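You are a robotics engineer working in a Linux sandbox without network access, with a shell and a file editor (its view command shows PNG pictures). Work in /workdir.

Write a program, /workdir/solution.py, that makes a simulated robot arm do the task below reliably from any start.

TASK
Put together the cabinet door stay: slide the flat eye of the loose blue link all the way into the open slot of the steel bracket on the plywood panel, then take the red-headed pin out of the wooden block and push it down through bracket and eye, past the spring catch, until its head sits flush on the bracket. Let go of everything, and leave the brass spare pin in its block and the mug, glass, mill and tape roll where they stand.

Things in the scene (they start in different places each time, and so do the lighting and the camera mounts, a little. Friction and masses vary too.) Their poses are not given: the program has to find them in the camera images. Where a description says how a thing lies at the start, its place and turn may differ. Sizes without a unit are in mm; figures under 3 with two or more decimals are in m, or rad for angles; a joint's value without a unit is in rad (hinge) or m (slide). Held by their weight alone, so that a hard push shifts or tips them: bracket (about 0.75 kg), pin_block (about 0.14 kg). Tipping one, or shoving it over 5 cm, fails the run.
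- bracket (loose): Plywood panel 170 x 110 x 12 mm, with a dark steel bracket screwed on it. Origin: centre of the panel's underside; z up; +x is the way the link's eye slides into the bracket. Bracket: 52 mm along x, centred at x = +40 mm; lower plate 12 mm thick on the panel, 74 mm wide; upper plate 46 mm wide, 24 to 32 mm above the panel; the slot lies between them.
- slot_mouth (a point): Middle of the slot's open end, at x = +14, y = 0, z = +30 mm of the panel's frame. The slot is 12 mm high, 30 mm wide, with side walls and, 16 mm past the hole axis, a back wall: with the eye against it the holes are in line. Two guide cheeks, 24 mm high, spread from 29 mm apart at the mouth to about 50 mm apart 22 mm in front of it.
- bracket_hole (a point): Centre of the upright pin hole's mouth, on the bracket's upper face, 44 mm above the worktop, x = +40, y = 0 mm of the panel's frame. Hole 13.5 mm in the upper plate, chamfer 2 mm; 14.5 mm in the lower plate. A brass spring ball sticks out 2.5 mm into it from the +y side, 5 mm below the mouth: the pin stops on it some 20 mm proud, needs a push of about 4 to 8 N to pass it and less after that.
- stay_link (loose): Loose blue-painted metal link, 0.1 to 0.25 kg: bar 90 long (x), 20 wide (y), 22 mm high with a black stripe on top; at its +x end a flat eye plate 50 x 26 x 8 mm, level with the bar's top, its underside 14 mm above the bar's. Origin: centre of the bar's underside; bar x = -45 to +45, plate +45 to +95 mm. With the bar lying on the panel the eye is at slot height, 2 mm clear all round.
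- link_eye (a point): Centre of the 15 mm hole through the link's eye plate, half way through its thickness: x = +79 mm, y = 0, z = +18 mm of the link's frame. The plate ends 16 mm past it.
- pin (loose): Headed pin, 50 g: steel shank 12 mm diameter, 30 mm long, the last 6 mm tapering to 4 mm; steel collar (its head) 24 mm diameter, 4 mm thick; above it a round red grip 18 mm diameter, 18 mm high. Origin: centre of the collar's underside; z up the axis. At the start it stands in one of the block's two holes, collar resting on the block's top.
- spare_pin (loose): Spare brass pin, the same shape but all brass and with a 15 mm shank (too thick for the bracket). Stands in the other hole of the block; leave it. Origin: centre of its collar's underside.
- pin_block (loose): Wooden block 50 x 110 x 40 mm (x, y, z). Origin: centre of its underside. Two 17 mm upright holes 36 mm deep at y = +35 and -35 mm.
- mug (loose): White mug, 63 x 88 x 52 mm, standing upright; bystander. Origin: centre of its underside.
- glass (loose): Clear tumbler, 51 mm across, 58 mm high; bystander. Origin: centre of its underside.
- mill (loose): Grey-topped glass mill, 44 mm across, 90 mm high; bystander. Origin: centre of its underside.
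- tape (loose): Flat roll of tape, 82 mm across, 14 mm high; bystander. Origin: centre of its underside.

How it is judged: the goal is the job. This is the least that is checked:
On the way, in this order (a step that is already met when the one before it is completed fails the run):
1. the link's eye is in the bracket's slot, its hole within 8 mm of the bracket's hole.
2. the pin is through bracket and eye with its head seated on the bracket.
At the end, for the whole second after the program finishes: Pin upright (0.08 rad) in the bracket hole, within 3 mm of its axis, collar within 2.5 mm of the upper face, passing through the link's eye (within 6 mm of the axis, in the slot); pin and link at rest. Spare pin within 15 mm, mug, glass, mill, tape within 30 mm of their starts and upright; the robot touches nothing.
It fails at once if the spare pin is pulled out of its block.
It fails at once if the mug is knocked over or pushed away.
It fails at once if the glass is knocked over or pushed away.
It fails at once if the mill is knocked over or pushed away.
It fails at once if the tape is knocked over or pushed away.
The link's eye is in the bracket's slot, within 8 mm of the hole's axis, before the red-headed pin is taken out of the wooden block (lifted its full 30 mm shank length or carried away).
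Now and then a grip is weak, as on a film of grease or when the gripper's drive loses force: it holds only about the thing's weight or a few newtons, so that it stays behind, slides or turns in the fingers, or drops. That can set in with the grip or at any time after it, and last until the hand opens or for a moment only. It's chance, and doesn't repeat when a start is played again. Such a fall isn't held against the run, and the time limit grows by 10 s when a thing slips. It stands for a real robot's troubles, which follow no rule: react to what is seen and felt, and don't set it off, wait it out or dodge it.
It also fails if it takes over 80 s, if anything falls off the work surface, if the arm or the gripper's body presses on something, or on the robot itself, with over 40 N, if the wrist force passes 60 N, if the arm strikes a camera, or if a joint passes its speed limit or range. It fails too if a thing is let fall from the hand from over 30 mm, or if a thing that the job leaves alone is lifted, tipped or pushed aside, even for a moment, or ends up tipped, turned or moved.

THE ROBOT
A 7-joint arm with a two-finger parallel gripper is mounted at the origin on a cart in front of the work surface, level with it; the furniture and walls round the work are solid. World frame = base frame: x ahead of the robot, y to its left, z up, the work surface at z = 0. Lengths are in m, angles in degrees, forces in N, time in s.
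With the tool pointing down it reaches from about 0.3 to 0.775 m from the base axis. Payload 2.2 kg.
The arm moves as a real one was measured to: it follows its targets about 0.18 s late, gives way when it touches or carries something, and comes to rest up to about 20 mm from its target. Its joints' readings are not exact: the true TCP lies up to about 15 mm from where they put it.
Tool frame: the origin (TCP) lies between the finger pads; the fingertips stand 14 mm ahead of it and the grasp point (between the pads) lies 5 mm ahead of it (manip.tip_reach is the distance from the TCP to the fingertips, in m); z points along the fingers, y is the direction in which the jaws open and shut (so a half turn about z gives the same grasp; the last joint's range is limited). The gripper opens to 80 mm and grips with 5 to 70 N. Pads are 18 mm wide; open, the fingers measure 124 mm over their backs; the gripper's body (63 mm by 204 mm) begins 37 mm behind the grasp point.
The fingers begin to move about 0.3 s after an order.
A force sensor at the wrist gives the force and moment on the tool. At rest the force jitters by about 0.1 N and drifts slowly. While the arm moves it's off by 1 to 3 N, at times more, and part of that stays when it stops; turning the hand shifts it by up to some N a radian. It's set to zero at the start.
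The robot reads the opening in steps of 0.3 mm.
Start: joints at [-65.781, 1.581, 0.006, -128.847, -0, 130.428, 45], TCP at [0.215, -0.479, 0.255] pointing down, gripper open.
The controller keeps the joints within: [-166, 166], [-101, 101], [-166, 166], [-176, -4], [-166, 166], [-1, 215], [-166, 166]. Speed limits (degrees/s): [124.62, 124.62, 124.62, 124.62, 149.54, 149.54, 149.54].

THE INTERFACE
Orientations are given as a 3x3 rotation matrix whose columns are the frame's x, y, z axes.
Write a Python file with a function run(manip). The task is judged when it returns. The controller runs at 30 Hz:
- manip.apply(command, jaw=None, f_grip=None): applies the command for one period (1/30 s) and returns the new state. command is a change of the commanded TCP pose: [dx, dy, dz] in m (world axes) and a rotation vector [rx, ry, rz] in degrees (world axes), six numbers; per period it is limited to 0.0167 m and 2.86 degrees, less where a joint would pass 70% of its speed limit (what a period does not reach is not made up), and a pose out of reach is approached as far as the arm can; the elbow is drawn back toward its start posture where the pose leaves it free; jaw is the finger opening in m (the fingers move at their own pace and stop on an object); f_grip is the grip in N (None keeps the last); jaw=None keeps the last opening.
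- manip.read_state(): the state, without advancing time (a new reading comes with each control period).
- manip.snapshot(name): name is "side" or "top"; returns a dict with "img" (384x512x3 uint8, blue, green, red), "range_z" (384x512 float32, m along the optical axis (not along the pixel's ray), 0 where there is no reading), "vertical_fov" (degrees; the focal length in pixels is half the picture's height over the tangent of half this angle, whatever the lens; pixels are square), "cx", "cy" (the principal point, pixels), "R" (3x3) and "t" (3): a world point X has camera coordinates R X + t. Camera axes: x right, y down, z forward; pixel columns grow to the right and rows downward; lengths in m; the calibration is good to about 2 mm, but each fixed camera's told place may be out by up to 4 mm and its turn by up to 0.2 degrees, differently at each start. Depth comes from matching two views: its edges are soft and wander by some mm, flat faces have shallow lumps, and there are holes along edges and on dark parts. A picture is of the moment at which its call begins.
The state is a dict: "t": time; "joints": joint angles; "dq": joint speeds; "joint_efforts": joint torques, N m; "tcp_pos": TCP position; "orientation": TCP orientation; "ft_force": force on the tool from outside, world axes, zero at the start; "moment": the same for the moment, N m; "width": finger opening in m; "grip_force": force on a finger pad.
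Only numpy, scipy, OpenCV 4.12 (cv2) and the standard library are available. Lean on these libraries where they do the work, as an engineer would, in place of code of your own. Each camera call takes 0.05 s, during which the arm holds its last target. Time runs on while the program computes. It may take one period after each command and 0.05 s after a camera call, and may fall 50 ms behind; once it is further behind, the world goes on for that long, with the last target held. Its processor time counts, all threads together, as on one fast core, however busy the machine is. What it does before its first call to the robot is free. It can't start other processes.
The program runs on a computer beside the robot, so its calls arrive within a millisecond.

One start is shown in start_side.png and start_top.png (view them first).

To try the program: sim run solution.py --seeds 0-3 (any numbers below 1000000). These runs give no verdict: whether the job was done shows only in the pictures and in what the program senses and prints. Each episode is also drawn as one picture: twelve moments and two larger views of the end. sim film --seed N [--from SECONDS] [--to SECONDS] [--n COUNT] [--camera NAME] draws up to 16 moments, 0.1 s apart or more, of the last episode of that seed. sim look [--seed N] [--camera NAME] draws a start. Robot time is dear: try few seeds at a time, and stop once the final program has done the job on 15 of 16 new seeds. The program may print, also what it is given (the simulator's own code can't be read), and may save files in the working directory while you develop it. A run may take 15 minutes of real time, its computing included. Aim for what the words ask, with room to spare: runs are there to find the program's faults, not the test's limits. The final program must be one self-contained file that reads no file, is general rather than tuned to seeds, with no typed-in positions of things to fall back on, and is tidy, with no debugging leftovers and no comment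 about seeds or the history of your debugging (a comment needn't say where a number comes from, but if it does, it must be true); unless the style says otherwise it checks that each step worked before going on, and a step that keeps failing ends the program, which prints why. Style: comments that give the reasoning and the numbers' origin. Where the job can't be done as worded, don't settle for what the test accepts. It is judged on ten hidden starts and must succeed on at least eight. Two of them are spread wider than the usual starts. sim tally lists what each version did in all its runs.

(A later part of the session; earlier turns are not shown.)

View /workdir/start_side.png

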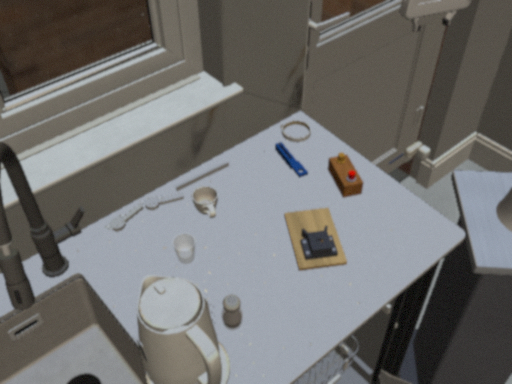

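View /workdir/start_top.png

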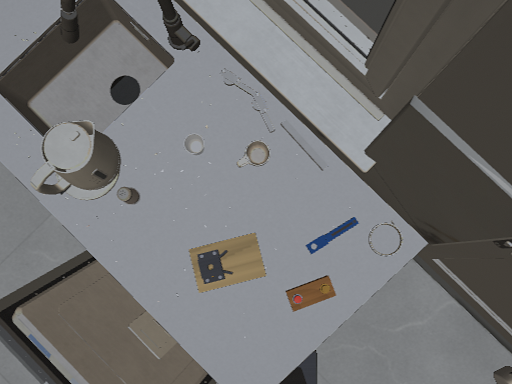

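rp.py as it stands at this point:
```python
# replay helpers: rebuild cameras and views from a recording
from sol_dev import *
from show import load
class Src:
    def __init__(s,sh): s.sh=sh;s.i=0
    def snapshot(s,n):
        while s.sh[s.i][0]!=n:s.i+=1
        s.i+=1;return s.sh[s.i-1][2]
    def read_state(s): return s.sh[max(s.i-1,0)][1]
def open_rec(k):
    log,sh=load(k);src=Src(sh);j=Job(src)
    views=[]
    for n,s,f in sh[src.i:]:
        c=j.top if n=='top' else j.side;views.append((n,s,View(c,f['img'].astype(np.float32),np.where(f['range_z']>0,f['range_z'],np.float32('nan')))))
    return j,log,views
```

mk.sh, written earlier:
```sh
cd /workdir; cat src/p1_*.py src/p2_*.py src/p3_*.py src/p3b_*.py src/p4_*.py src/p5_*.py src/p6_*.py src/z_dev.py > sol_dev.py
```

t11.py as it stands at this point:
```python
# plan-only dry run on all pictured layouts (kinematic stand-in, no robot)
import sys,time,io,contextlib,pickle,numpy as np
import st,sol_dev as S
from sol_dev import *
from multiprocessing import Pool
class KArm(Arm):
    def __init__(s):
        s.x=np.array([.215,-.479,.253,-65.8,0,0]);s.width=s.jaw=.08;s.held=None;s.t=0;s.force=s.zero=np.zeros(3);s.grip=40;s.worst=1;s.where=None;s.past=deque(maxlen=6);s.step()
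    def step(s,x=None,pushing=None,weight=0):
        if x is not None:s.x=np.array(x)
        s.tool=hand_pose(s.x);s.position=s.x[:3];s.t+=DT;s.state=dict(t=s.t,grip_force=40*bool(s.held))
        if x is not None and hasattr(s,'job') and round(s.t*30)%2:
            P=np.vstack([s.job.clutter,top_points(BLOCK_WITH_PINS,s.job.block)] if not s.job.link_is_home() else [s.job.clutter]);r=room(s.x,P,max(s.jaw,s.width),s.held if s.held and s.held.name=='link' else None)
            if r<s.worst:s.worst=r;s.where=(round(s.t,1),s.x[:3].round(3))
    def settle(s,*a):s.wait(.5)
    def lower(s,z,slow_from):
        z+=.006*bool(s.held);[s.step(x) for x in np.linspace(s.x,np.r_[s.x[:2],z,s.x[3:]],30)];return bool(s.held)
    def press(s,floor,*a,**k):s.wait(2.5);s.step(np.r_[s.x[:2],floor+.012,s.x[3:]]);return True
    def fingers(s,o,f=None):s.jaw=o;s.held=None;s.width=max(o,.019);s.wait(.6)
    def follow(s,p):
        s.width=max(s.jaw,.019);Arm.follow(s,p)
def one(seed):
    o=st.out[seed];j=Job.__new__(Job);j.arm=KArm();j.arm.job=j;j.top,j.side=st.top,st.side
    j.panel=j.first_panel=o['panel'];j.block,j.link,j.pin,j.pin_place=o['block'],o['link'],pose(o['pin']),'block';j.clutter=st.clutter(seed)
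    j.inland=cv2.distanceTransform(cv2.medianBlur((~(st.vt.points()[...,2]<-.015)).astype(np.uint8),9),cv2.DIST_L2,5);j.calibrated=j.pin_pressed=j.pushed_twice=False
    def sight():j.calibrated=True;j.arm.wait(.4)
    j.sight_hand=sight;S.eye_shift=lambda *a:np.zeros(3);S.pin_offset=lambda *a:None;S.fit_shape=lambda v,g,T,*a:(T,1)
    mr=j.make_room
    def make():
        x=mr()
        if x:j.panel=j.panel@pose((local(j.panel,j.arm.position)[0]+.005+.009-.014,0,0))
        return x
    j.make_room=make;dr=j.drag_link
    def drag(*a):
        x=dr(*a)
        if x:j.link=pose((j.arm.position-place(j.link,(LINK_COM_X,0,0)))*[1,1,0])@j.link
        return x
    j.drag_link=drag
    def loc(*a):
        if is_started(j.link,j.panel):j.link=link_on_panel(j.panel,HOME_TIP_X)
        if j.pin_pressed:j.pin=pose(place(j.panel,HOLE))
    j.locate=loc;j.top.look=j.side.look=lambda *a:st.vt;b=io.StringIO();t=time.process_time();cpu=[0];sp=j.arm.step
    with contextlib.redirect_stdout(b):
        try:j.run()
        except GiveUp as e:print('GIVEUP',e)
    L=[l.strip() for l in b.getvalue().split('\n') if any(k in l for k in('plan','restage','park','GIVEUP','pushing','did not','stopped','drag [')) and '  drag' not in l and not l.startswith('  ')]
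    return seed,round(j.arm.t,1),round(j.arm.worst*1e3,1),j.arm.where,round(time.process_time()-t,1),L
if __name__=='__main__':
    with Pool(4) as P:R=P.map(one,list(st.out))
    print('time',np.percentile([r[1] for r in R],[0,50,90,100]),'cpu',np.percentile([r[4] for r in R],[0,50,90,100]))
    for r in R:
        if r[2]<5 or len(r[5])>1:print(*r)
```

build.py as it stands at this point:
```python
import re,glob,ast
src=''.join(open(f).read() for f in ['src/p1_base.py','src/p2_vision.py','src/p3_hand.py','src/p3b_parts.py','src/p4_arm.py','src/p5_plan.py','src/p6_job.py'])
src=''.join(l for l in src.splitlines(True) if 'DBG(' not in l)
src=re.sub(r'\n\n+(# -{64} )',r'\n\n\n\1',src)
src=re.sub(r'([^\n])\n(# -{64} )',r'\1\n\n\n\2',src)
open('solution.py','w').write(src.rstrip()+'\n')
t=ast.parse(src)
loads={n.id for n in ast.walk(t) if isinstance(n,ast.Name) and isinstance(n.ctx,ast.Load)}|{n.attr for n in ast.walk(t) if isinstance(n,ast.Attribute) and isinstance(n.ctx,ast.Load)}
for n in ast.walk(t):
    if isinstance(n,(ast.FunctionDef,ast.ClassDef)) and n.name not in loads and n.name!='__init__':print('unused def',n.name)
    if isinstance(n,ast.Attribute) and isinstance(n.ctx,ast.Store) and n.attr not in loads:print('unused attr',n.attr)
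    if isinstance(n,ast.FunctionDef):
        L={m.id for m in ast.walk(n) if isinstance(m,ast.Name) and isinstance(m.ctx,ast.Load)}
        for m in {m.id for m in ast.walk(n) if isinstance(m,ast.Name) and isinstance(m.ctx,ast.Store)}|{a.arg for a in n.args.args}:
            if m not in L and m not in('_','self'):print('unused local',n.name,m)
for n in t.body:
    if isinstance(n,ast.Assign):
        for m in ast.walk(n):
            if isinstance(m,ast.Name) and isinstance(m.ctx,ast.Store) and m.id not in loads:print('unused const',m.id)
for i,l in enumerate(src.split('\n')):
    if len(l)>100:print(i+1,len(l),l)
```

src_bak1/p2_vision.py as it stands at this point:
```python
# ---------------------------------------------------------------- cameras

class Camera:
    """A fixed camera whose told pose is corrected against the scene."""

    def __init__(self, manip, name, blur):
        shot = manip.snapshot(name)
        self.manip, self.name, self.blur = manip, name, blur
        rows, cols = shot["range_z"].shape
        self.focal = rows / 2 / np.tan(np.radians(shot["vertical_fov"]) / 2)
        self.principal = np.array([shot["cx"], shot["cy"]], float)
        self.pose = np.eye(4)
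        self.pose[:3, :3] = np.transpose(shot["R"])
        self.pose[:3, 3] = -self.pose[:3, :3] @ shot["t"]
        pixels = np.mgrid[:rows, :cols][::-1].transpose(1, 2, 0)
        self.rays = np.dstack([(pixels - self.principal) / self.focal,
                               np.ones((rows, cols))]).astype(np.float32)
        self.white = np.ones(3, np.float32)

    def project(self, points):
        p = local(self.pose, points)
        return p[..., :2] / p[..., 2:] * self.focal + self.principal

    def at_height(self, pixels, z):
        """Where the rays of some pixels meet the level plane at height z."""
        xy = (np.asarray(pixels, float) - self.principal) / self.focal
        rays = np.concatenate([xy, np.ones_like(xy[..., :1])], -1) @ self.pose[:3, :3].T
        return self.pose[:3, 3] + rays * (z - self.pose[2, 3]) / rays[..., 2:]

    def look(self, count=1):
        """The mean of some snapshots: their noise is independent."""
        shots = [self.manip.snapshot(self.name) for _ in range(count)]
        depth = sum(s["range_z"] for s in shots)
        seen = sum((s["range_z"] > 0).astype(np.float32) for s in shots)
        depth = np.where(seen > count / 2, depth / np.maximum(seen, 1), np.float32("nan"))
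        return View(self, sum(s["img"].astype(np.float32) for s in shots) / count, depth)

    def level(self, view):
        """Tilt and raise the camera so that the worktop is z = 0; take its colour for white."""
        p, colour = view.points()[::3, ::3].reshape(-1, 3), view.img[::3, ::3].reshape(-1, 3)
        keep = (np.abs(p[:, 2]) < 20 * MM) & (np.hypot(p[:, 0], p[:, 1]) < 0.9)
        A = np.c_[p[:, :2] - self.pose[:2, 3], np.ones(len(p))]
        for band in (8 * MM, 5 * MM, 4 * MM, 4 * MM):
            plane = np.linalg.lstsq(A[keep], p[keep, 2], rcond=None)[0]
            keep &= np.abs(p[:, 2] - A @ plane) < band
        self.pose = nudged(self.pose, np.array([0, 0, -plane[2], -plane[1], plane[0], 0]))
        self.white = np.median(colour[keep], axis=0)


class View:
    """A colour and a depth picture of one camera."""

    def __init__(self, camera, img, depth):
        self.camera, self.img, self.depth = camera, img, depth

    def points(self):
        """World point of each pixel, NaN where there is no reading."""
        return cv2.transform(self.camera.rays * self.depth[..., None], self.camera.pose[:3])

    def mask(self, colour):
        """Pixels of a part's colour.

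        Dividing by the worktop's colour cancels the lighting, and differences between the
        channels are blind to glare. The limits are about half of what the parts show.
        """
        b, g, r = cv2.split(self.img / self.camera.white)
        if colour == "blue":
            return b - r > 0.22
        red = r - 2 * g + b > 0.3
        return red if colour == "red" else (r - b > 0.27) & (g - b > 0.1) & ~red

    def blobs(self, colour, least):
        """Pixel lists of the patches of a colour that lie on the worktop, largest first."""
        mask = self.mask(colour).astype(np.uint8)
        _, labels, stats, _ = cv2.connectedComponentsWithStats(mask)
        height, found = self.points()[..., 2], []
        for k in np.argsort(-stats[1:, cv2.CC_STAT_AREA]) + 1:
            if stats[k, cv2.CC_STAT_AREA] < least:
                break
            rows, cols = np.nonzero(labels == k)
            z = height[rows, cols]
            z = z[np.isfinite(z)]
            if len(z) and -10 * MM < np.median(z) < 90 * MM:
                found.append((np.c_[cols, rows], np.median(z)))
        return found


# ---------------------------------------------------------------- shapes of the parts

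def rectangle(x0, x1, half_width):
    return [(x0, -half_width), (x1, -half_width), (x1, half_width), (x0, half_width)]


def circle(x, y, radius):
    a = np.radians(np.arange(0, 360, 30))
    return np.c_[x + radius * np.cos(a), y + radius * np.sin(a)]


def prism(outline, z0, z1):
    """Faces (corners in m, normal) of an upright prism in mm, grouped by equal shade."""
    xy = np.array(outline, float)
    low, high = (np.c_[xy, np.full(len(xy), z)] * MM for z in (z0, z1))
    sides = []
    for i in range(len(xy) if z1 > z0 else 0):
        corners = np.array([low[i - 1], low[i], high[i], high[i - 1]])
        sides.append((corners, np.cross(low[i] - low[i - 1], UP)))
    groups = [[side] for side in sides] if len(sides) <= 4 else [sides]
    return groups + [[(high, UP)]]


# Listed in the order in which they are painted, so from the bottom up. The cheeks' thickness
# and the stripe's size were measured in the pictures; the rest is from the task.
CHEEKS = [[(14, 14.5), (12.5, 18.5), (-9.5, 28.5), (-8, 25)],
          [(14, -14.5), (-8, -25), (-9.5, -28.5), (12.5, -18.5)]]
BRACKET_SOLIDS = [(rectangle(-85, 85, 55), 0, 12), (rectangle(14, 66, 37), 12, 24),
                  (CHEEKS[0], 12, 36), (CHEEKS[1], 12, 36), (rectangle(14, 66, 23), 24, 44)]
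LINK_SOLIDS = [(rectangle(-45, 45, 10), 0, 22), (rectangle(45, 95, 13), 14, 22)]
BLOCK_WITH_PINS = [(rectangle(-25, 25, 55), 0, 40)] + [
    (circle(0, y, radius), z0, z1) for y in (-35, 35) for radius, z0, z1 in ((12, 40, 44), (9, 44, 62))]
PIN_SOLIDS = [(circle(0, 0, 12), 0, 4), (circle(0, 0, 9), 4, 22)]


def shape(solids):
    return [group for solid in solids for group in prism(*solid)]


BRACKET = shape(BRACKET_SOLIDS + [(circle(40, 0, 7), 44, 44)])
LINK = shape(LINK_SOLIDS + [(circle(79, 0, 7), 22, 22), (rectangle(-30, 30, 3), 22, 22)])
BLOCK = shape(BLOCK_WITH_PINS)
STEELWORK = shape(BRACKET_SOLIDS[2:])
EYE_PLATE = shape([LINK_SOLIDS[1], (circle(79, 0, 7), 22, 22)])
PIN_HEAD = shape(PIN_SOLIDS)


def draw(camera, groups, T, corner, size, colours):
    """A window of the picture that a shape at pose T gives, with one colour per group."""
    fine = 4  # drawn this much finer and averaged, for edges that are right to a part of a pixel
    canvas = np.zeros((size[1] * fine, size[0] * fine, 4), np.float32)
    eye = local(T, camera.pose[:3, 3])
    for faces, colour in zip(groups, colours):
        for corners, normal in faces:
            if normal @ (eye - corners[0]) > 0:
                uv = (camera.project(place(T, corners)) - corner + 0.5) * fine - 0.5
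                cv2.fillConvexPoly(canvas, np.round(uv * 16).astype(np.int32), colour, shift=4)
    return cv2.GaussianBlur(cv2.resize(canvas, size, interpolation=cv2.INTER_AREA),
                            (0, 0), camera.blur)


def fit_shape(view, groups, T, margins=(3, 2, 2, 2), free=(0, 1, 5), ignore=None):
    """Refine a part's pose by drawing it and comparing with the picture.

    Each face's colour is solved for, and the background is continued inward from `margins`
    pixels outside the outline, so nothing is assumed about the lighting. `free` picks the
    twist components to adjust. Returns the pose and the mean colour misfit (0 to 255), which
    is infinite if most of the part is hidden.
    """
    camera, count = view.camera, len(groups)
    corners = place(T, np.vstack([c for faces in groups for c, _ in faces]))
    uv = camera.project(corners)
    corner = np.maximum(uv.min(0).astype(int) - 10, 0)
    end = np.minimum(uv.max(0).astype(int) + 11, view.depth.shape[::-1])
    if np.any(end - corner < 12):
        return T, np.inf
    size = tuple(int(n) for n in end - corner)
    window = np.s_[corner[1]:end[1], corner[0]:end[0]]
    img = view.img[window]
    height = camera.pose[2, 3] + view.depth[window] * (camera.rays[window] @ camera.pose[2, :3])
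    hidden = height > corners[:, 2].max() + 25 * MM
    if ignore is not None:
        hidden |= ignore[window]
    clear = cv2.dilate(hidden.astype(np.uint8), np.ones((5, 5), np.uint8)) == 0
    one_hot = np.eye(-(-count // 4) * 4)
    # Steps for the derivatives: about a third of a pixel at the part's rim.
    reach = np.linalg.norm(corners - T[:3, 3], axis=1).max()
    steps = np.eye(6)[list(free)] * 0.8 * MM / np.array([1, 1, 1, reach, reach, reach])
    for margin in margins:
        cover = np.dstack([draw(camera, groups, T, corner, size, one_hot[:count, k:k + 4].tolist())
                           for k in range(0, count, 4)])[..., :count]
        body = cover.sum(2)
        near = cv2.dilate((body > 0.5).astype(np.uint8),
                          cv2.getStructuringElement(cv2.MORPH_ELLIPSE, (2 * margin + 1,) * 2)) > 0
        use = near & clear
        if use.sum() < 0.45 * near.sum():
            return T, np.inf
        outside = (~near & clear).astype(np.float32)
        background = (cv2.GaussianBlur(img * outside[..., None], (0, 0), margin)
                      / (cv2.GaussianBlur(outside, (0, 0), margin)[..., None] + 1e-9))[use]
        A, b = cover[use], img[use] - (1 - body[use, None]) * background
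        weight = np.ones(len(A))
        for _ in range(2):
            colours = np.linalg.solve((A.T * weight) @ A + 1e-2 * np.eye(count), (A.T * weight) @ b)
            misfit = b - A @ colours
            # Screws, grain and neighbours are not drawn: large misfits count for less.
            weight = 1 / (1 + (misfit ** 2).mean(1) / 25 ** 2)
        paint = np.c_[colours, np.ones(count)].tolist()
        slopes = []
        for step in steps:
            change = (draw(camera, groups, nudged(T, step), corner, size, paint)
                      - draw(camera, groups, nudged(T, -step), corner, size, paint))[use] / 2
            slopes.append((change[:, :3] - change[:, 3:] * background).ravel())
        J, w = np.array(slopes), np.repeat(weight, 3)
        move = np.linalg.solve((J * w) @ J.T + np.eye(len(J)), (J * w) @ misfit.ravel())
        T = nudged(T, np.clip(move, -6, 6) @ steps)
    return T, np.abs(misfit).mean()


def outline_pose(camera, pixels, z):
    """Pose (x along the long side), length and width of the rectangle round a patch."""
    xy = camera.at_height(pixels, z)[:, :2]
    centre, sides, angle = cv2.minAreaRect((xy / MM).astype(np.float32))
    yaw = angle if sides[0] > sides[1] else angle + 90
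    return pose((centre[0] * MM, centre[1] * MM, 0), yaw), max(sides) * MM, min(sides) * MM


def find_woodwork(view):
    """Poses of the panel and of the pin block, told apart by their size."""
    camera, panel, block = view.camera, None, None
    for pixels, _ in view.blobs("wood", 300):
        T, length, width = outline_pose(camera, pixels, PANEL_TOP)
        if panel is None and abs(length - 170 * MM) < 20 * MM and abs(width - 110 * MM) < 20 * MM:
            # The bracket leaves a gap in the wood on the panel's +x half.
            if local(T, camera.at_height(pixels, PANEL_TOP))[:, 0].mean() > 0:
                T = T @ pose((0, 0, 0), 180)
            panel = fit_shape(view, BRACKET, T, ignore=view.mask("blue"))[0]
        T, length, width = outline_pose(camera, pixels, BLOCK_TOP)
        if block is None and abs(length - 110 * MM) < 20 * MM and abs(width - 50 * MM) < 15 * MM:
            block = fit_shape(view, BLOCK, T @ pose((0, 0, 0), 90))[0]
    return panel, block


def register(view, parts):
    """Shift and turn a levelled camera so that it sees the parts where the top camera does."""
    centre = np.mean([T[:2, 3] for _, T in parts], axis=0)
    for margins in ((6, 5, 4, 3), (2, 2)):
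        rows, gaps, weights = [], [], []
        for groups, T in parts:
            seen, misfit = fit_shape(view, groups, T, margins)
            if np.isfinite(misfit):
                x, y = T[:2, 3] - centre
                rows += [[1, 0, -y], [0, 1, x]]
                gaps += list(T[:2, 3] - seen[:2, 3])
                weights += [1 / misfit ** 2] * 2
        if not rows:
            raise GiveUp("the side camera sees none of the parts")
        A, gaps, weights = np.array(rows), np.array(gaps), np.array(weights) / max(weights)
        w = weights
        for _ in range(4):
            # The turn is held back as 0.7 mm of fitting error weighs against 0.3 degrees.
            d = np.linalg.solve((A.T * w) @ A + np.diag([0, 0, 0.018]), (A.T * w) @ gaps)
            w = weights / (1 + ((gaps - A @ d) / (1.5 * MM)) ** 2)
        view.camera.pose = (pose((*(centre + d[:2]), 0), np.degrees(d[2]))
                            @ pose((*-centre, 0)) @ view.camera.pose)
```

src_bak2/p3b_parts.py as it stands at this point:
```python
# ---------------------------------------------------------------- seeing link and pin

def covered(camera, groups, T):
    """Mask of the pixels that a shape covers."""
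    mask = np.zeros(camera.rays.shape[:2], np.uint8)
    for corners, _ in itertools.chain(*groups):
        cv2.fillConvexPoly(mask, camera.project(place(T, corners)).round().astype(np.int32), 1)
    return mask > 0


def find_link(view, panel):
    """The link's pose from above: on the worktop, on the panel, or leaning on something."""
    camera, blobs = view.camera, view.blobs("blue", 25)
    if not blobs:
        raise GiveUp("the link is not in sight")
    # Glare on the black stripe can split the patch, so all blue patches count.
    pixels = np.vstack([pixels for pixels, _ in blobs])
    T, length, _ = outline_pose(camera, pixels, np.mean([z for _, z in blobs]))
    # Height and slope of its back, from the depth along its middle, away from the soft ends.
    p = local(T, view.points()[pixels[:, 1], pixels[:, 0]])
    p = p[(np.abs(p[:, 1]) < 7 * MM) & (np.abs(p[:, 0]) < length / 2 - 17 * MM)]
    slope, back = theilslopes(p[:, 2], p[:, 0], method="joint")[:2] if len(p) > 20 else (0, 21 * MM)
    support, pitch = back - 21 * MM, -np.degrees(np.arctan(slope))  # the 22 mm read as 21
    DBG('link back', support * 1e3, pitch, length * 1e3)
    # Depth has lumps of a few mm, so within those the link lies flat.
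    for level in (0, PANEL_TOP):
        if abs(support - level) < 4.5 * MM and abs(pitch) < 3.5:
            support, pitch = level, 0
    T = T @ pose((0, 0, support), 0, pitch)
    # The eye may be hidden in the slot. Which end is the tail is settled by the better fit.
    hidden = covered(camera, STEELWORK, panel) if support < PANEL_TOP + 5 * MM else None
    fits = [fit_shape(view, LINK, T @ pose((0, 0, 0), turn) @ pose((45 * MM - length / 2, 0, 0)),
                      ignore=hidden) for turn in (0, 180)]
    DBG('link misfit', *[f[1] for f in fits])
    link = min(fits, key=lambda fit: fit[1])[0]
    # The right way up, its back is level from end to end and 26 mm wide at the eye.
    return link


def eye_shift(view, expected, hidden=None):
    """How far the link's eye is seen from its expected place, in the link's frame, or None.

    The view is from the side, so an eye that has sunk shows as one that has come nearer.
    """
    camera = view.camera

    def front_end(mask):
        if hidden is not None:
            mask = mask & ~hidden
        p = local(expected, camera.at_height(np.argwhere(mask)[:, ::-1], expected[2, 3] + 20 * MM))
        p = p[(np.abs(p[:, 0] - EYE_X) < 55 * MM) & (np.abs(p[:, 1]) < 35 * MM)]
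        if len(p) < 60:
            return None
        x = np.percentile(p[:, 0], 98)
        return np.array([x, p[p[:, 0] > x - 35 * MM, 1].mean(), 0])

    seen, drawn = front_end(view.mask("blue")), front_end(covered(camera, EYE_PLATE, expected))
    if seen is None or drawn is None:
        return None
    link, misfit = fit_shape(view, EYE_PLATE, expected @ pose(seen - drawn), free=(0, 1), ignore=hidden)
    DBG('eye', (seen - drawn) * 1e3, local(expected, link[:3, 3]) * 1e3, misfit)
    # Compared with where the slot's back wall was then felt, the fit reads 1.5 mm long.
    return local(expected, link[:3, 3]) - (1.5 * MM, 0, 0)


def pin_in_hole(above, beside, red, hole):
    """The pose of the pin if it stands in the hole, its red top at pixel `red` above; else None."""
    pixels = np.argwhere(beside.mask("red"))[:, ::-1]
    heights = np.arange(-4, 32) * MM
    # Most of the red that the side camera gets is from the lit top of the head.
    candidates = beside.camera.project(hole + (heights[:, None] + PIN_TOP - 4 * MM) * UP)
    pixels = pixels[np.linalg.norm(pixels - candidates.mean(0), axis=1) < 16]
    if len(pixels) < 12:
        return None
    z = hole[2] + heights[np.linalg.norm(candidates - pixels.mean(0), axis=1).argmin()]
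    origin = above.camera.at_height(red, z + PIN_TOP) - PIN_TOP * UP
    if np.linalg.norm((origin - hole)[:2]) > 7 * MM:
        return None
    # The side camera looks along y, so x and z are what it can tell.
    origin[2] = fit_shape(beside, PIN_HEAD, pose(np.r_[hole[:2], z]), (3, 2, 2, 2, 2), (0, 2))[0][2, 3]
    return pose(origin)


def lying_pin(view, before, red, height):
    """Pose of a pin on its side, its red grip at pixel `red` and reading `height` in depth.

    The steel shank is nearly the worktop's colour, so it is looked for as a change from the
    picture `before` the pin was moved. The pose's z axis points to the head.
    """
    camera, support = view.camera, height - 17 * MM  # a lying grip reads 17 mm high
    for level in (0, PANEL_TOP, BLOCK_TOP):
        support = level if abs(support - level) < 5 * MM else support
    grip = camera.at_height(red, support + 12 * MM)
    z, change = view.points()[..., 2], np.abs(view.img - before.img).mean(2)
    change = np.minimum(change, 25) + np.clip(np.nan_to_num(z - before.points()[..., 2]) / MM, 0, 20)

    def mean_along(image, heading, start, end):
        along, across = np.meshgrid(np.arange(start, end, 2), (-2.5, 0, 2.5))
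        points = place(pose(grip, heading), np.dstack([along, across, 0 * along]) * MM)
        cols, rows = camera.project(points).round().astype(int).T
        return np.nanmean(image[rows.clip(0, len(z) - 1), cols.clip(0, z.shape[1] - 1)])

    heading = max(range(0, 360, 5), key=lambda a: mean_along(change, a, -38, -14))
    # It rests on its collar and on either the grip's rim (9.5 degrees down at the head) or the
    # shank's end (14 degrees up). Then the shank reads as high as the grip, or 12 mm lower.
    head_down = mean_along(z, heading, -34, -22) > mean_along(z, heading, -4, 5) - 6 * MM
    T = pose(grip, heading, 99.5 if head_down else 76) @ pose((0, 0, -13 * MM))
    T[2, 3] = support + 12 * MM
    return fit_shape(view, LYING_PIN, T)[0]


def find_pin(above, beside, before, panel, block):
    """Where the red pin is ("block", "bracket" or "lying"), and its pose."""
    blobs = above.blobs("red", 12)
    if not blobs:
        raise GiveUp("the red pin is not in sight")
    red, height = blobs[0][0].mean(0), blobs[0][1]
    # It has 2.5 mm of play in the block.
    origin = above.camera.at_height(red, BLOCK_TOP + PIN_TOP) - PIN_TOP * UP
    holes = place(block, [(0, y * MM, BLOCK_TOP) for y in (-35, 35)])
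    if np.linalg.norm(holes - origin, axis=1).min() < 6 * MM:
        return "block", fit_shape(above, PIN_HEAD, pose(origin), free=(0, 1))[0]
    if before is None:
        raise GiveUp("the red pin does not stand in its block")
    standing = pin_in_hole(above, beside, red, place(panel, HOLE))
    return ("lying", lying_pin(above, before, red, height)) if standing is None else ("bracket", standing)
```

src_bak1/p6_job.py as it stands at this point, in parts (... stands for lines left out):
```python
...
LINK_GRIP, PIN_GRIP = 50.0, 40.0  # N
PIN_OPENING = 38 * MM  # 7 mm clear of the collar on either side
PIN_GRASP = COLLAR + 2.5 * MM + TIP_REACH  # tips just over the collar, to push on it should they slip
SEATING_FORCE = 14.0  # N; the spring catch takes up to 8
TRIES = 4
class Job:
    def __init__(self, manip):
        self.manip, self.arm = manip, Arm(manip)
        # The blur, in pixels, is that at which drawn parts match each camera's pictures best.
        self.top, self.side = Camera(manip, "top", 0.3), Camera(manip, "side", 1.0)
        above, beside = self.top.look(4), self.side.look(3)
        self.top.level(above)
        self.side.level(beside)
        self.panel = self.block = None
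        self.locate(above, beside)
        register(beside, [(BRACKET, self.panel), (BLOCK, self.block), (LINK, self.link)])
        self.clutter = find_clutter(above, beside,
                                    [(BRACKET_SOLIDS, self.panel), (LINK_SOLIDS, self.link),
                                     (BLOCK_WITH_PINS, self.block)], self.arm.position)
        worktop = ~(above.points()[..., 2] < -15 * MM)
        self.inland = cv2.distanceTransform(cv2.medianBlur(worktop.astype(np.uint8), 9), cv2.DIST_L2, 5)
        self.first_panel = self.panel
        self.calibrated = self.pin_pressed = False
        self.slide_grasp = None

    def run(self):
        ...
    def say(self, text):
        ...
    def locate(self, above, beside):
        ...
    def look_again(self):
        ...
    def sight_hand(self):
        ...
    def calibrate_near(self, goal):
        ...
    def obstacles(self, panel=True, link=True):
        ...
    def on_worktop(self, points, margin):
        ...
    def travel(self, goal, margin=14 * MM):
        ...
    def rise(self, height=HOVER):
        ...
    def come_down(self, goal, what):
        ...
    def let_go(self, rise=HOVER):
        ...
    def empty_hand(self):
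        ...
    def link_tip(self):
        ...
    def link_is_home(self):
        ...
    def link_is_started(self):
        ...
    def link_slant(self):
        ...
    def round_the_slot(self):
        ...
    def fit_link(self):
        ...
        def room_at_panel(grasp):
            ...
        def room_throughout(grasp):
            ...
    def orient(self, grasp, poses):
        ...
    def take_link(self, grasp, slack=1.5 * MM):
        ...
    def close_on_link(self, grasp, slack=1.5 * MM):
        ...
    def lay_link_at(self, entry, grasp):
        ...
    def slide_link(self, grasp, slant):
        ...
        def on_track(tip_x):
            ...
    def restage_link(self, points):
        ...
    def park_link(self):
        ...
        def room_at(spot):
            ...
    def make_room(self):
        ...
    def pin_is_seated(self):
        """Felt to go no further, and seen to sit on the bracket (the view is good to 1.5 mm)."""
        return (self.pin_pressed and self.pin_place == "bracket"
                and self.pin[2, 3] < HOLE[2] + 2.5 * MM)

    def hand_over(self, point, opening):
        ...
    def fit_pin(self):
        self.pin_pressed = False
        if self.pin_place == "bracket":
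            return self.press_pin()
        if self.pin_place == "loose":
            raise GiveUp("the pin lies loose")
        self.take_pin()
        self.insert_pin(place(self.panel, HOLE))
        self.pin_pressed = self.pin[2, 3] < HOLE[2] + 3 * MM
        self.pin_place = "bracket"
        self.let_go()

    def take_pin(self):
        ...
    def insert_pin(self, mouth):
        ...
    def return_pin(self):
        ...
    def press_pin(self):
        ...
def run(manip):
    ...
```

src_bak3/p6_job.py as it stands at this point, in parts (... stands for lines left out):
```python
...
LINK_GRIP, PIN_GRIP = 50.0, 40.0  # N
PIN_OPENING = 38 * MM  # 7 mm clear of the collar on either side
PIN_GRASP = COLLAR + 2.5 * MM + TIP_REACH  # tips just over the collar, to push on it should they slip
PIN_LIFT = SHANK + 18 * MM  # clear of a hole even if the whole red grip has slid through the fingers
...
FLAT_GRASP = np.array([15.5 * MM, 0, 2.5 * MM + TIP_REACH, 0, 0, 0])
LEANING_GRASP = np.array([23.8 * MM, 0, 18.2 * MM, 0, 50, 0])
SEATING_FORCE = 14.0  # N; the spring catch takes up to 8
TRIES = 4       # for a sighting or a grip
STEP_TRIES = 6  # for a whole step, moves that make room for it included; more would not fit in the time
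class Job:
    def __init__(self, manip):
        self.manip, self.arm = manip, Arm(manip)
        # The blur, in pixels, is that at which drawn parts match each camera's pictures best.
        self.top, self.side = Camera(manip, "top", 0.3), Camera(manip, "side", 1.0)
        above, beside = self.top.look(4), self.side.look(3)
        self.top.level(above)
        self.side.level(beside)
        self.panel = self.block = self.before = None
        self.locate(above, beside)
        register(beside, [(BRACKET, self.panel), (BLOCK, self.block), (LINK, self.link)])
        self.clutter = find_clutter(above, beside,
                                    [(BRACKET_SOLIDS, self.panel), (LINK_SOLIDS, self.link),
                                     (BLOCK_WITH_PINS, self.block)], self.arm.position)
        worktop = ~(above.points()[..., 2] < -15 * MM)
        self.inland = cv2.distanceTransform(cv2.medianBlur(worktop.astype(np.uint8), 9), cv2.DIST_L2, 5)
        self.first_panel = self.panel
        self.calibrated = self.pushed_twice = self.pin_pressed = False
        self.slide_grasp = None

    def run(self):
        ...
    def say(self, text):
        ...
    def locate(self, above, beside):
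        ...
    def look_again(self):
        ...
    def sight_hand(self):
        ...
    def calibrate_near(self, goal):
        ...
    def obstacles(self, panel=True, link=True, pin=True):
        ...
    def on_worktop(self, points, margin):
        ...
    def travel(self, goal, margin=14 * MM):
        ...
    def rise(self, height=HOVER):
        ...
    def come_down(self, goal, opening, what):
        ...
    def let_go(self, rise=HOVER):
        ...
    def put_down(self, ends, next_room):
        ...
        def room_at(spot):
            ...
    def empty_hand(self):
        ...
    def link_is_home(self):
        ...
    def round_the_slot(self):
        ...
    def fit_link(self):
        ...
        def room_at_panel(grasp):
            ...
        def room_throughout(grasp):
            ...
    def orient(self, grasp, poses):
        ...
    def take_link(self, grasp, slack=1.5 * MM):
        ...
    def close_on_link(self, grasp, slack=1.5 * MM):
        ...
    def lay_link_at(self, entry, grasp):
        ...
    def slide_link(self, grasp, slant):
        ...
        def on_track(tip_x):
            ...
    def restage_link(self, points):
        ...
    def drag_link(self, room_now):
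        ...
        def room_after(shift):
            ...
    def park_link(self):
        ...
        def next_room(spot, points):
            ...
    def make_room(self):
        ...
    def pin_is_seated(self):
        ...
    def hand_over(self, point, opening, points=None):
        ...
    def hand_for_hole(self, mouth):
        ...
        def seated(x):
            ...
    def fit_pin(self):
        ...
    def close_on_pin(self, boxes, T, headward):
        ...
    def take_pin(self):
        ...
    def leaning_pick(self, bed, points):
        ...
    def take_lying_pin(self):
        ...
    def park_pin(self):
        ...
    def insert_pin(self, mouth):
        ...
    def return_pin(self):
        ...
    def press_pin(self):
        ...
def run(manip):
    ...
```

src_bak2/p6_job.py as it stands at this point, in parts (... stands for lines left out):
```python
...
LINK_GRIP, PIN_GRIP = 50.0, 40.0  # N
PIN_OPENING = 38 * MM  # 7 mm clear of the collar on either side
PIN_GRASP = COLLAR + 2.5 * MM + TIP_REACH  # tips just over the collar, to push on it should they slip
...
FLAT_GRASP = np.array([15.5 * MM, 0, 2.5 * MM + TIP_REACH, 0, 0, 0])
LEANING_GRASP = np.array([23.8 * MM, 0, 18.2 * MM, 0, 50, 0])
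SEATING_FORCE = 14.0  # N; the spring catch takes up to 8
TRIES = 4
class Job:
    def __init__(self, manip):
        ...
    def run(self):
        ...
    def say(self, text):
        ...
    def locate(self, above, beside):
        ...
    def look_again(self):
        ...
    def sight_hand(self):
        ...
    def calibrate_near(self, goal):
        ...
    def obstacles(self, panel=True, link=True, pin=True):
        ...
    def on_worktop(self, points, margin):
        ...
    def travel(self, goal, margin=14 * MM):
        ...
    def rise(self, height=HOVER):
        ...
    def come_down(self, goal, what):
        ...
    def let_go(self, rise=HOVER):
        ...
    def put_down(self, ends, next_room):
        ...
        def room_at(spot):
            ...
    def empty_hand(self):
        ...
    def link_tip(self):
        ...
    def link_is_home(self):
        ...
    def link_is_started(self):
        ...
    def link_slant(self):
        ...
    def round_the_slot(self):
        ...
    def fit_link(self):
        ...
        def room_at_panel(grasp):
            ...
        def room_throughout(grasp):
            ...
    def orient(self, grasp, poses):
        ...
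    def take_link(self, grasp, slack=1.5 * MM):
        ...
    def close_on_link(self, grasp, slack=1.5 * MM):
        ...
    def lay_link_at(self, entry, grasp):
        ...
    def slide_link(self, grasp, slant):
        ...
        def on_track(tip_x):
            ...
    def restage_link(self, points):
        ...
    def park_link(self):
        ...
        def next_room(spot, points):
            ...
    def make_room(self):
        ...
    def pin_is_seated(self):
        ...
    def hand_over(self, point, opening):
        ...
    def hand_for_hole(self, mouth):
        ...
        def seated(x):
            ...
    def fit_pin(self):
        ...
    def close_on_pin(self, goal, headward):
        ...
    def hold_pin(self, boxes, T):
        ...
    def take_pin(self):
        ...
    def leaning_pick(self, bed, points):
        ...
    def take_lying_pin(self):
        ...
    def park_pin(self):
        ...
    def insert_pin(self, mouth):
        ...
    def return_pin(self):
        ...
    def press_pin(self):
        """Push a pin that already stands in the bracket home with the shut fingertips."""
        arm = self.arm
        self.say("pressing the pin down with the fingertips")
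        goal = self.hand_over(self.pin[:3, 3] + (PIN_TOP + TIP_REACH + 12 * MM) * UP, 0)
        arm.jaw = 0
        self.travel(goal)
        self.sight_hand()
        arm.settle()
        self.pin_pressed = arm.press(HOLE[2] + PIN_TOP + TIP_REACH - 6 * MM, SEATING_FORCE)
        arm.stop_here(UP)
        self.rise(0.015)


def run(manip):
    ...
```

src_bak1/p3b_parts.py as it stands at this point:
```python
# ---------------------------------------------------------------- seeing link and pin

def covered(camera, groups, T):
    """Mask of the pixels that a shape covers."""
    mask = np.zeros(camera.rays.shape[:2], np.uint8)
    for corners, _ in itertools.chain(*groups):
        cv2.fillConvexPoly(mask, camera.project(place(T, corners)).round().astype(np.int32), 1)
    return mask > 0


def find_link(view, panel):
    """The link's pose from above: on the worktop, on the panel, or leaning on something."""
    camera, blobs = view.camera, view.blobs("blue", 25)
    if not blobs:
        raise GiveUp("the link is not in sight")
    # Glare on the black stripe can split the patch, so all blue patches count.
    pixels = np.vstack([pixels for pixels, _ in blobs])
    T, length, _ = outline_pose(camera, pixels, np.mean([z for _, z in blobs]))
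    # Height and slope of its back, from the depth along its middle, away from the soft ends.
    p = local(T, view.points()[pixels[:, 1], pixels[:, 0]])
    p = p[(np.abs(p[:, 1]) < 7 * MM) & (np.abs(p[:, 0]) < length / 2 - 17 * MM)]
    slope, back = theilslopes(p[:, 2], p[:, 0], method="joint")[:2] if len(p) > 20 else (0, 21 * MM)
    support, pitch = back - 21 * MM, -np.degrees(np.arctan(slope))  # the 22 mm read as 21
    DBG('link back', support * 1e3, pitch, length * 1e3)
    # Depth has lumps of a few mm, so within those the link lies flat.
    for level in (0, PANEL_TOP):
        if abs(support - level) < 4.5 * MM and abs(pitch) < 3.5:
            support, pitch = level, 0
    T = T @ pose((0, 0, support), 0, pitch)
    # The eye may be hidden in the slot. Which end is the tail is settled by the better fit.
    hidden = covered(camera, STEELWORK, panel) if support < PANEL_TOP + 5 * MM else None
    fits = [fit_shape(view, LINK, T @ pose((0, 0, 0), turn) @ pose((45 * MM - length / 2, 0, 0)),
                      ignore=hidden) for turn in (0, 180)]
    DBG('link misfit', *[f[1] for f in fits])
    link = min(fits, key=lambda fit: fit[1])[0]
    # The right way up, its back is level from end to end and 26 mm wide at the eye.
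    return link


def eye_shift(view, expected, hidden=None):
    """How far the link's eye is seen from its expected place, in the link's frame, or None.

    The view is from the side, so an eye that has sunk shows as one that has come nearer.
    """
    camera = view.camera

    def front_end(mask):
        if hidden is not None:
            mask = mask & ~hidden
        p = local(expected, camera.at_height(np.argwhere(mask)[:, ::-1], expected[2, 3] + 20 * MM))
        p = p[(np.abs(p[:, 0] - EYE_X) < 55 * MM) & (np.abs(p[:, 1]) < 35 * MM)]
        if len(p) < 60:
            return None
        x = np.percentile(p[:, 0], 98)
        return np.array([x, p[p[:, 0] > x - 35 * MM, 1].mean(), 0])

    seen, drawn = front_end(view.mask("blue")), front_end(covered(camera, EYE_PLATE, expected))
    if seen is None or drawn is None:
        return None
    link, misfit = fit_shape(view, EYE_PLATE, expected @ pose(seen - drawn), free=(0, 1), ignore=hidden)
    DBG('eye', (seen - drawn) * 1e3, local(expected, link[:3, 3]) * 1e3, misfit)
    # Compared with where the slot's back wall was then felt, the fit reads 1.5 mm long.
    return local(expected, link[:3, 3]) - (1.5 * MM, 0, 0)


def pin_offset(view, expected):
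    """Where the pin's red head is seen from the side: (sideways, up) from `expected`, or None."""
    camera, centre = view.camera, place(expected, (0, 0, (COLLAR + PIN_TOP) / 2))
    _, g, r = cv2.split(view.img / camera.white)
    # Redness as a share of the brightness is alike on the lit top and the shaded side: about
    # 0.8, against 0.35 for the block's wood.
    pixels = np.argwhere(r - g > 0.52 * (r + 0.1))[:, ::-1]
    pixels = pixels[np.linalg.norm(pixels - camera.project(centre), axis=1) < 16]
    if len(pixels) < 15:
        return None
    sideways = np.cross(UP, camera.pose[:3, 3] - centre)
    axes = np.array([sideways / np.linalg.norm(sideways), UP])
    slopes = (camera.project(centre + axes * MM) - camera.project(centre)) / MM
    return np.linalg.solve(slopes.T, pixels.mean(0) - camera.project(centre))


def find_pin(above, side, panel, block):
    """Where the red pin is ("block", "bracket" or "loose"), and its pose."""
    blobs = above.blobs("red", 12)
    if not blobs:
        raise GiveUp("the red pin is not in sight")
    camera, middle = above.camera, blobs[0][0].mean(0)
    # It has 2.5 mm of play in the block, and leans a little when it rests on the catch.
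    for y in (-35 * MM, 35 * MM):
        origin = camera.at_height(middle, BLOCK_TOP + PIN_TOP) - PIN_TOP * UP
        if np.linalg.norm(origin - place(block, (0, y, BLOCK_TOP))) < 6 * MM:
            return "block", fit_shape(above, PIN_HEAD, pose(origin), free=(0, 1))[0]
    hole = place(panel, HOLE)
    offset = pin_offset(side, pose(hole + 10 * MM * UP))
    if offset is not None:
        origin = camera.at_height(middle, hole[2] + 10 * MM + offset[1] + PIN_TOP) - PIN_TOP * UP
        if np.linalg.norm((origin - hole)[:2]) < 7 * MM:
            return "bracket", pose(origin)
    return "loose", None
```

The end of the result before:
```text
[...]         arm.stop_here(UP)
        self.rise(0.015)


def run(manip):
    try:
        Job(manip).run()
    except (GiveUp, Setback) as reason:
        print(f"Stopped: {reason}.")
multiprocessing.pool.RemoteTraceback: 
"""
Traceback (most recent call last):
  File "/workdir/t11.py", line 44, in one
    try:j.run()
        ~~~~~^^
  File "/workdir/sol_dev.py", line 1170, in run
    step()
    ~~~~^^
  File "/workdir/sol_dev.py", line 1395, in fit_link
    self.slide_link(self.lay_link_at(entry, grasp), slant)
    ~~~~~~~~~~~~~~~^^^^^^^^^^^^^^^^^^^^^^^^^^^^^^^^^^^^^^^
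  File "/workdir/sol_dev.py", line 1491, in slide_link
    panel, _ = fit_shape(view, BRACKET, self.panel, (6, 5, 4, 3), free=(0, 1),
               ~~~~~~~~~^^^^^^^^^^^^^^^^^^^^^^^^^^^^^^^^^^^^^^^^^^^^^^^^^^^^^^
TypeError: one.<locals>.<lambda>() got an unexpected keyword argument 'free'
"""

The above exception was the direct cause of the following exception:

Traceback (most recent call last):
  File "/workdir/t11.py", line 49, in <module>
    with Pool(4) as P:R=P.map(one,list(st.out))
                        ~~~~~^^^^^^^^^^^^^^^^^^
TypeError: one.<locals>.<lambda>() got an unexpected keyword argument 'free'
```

```bash
cd /workdir && python - <<'E'
def sub(f,a,b):
    s=open(f).read(); assert s.count(a)==1,(f,a,s.count(a)); open(f,'w').write(s.replace(a,b))
sub('t11.py',"S.fit_shape=lambda v,g,T,*a:(T,1)","S.fit_shape=lambda v,g,T,*a,**k:(T,1)")
sub('t11.py',"j.calibrated=j.pin_pressed=j.pushed_twice=False","j.calibrated=j.pin_pressed=j.pushed_twice=j.pin_felt_flush=False")
sub('src/p2_vision.py',"            if len(z) and -10 * MM < np.median(z) < 90 * MM:\n","            # The highest is the pin's head when it is only just in the bracket: 96 mm.\n            if len(z) and -10 * MM < np.median(z) < 105 * MM:\n")
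s=open('src/p3b_parts.py').read()
a=s.index('def pin_in_hole(');b=s.index('def lying_pin(')
s=s[:a]+'''def pin_in_hole(above, beside, red, height, hole):
    """The pin's pose if it stands in the hole, else None.

    From above its red top is at pixel `red` and reads `height` in depth. That has to do if the
    side camera, which tells the height better, has something in its way.
    """
    pixels = np.argwhere(beside.mask("red"))[:, ::-1]
    heights = np.arange(-4, 32) * MM
    # Most of the red that the side camera gets is from the lit top of the head.
    candidates = beside.camera.project(hole + (heights[:, None] + PIN_TOP - 4 * MM) * UP)
    pixels = pixels[np.linalg.norm(pixels - candidates.mean(0), axis=1) < 16]
    z = height - PIN_TOP
    DBG('pin depth', (z - hole[2]) * 1e3, len(pixels))
    if len(pixels) >= 12:
        z = hole[2] + heights[np.linalg.norm(candidates - pixels.mean(0), axis=1).argmin()]
        # The side camera looks along y, so x and z are what it can tell.
        fitted, _ = fit_shape(beside, PIN_HEAD, pose((*hole[:2], z)), (3, 2, 2, 2, 2), free=(0, 2))
        z = fitted[2, 3]
    origin = above.camera.at_height(red, z + PIN_TOP) - PIN_TOP * UP
    return pose(origin) if np.linalg.norm((origin - hole)[:2]) < 7 * MM else None


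'''+s[b:]
open('src/p3b_parts.py','w').write(s)
sub('src/p3b_parts.py',"pin_in_hole(above, beside, red, place(panel, HOLE))","pin_in_hole(above, beside, red, height, place(panel, HOLE))")
f='src/p6_job.py'
sub(f,'''        """Felt to go no further, and seen to sit on the bracket (the view is good to 1.5 mm)."""
        return (self.pin_pressed and self.pin_place == "bracket"
                and self.pin[2, 3] < HOLE[2] + 2.5 * MM)
''','''        """Pressed until it went no further, and then seen or felt to sit on the bracket."""
        flush = self.pin[2, 3] < HOLE[2] + FLUSH or self.pin_felt_flush
        return self.pin_place == "bracket" and self.pin_pressed and flush
''')
sub(f,"TRIES = 4 ","FLUSH = 1.5 * MM  # about the error of the pin's height, whether seen or felt\nTRIES = 4 ")
sub(f,"self.calibrated = self.pushed_twice = self.pin_pressed = False","self.calibrated = self.pushed_twice = self.pin_pressed = self.pin_felt_flush = False")
sub(f,"        self.pin_pressed = False\n        if self.pin_place","        self.pin_pressed = self.pin_felt_flush = False\n        if self.pin_place")
sub(f,'''        self.pin_pressed = arm.press(HOLE[2] + PIN_TOP + TIP_REACH - 6 * MM, SEATING_FORCE)
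''','''        seated_z = HOLE[2] + PIN_TOP + TIP_REACH
        self.pin_pressed = arm.press(seated_z - 6 * MM, SEATING_FORCE)
        self.pin_felt_flush = arm.position[2] < seated_z + FLUSH
        DBG('felt', (arm.position[2] - seated_z) * 1e3)
''')
open('src/y_lay.py','w').write('''

# test hooks: a pretended weak grip on the first lift of the pin, then a first push too weak to pass the catch
_rise = Job.rise
def rise(self, height=HOVER):
    if height == PIN_LIFT and not getattr(self, 'weak', 0):
        self.weak = 1; self.arm.grip = 8.0
    _rise(self, height)
Job.rise = rise
_press = Arm.press
def press(self, floor, limit, zero=None):
    self.n = getattr(self, 'n', 0) + 1
    if self.n == 1: return _press(self, floor, limit, zero)
    if self.n == 2: return _press(self, floor + 0.030, 2.5, zero)
    return _press(self, floor, limit, zero)
Arm.press = press
''')
E
sh mk.sh; python build.py; python t11.py | cut -c1-120 | grep -e time -e GIVE; cat > t26.py <<'E'
from rp import *
import sol_dev as S
for k in (0,1,2,3,6,7,8,10,12,13,14,15,16):
    D=S.DBG;S.DBG=lambda *a:None
    j,log,V=open_rec(k)
    tv=[v for n,s,v in V if n=='top'][-1];sv=[v for n,s,v in V if n=='side'][-1];S.DBG=lambda *a:print(*a,end=' ') if a[0]=='pin depth' else 0
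    j.locate(tv,sv);print(j.pin_place,(local(j.panel,j.pin[:3,3])-HOLE)*1e3)
E
python t26.py; sim run sol_lay.py --seeds 58 | grep -v -e 'link misfit' -e 'link back'
```

```text
time [ 0.   35.4  45.22 51.5 ] cpu [0.3 0.8 1.5 3.4]
82 0.0 1000.0 None 0.3 ['plan [-36.    0.   26.3   0.  -32.    0. ] -2.9 0 39.3', 'GIVEUP there is no room for the hand 
pin depth -7.843755424022665 87 bracket [-0.2 -0.8 -0.4]
pin depth -6.06698939204215 78 bracket [-0.5 -0.3 -0.7]
pin depth -6.61001005768775 81 bracket [ 0.2 -1.4 -0.5]
pin depth -5.175348609685895 73 bracket [ 0.  -0.8 -0.3]
pin depth -5.959052830934515 92 bracket [ 0.4 -0.5 -0.8]
pin depth -5.228534579277029 80 bracket [ 0.6 -1.  -0.4]
pin depth -5.237743496894834 80 bracket [-0.1 -1.2 -1. ]
pin depth -3.829688072204587 78 bracket [-0.3 -0.3 -1.6]
pin depth -4.011743009090414 85 bracket [ 0.  -1.  -1.4]
pin depth -4.556712001562109 71 bracket [-0.3 -0.7 -1. ]
pin depth -6.7244919538497765 83 bracket [-0.3 -0.6 -1.4]
pin depth -5.248725652694692 70 bracket [-0.  -1.1 -1.7]
pin depth -6.1276892721652825 90 bracket [-0.3 -0.3 -0.9]
seed 58: ran (77.34 s, 2.16 s of it while the program computed)
  peaks (forces smoothed over 0.04 s; joint_speed as a share of its limit): {'wrist_N': 17.92, 'joint_speed': 0.5}
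  printed:
    0.57 located [641.8 253.9  73.4] [ 520.  -148.3 -172.9] [659.5 -49.  161.3] tip [-281.8   -8.5    0. ] block [-428.3   16.2   -4. ]
      0.0 s: sliding the link in
    1.04 plan [  0.    0.   20.9   0.  -20.    0. ] -0.0 0 71.6
    1.04 restage [10.  22.  18.6  0.   0.   0. ] 8.1
      0.0 s: moving the link to where it can be gripped better
    4.17 sight [  0.1  -2.6 -10.3] [1.6 1.2 0.9] [-2.4] [ -7.3   0.3 -10.1   0.5   1.4  -0.2]
    5.54 sight [ 0.2 -0.2 -0.1] [ -7.9   0.2 -10.1   0.5   1.5  -0.2]
    7.64 closed 19.8 50.0
    8.77 park [ 582.4  -34.8 -168.7] 21.3
    15.18 located [641.8 253.9  73.4] [ 520.  -148.3 -172.9] [ 585.1  -33.7 -167.7] tip [-337.7   55.4    0. ] block [-428.3   16.2   -4. ]
     14.8 s: sliding the link in
    15.29 plan [-18.    0.   20.9   0.  -20.    0. ] 11.3 0 71.6
    19.38 sight [ 1.   1.6 -0.2] [-7.3  0.7 -9.   0.4  1.5 -0.2]
    21.22 closed 19.5 50.0
    24.85 sight [-1.  -0.6 -1.7] [-0.2 -0.5  1.4] [1.6] [ -6.1  -0.2 -10.5   0.4   1.2  -0. ]
    24.85 eye [-6.4 -0.2  0. ] [-2.2  1.5 -0. ]
    27.12 laid True [-0.8 -0.7 -0.9]
     27.1 s: the link has slipped a little: letting it settle on the panel and gripping again
    27.67 eye [-0.1  2.   0. ] [3.4 2.9 0. ]
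    28.27 closed 19.5 49.9
    29.27 panel moved [ 0.9 -0.1  0. ]
    31.01 slid [60.4 -0.6 12.1] [-0.4  0.4 -0.3]
    35.32 located [641.8 254.   73.4] [ 520.  -148.3 -172.9] [617.8 174.5  74.3] tip [11.9  1.9 12. ] block [-428.3   16.2   -4. ]
     35.0 s: sliding the link in
    38.37 sight [-0.4 -0.2  0.5] [ 0.1 -0.5 -0.5] [1.3] [-6.6  0.8 -9.7  0.5  1.2  0.1]
    39.90 closed 19.5 49.7
    40.77 panel moved [ 0.8 -0.1  0. ]
    42.27 slid [56.6 -1.2 12. ] [-3.6  0.5  3.2]
    46.63 located [641.8 254.   73.4] [ 520.  -148.4 -172.8] [631.2 216.6  73. ] tip [56.1 -1.1 12. ] block [-428.4   15.8   -4. ]
     46.3 s: seating the pin
    48.50 sight [-0.5 -0.6  1.1] [ 0.5 -0.  -1. ] [2.3] [-6.5  2.  -8.3  0.8  1.2 -0.1]
    50.23 closed 17.1 40.0
     51.7 s: the pads feel a weak grip: putting the pin back to grip it anew
    54.60 closed 17.1 40.0
    58.40 sight [-1.9  0.5 -0. ] [1.9 1.2 1. ] [0.4] [ -7.1  -1.6 -10.3   0.    1.4   0.2]
    60.87 pressed [653.9 292.3  83.6] [1.4 0.4 2.6]
    60.87 proud [ 0.7 -0.1 19.1]
    65.53 pin depth 7.8 79
    65.53 located [641.8 254.   73.3] [ 520.4 -148.4 -173.3] [631.2 216.6  73. ] tip [56.2 -1.  12. ] bracket [ 0.3  0.3 15.6]
     65.2 s: seating the pin
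     65.2 s: pressing the pin down with the fingertips
    68.85 sight [-0.7  0.6 -1.2] [1.2 0.6 0.5] [0.3] [ -7.1  -1.9 -10.4  -0.    1.3   0.3]
    71.55 pressed [652.3 291.7  77.1] [-4.3 -3.  15. ]
    71.55 felt -2.5
     72.0 s: the hand bumped into something
    75.87 pin depth -8.0 83
    75.87 located [641.9 254.2  73.4] [ 520.4 -148.4 -173.3] [631.2 216.5  73. ] tip [55.8 -1.1 12. ] bracket [-0.1 -0.8 -2. ]
     75.5 s: done: the link is home and the pin is seated, seen 0.8 mm off the hole's axis with its collar at -2.0 mm
    END 75.9 rec 17
seed 58 drawn, picture: /workdir/pics/film_20_58.png
1 run
```

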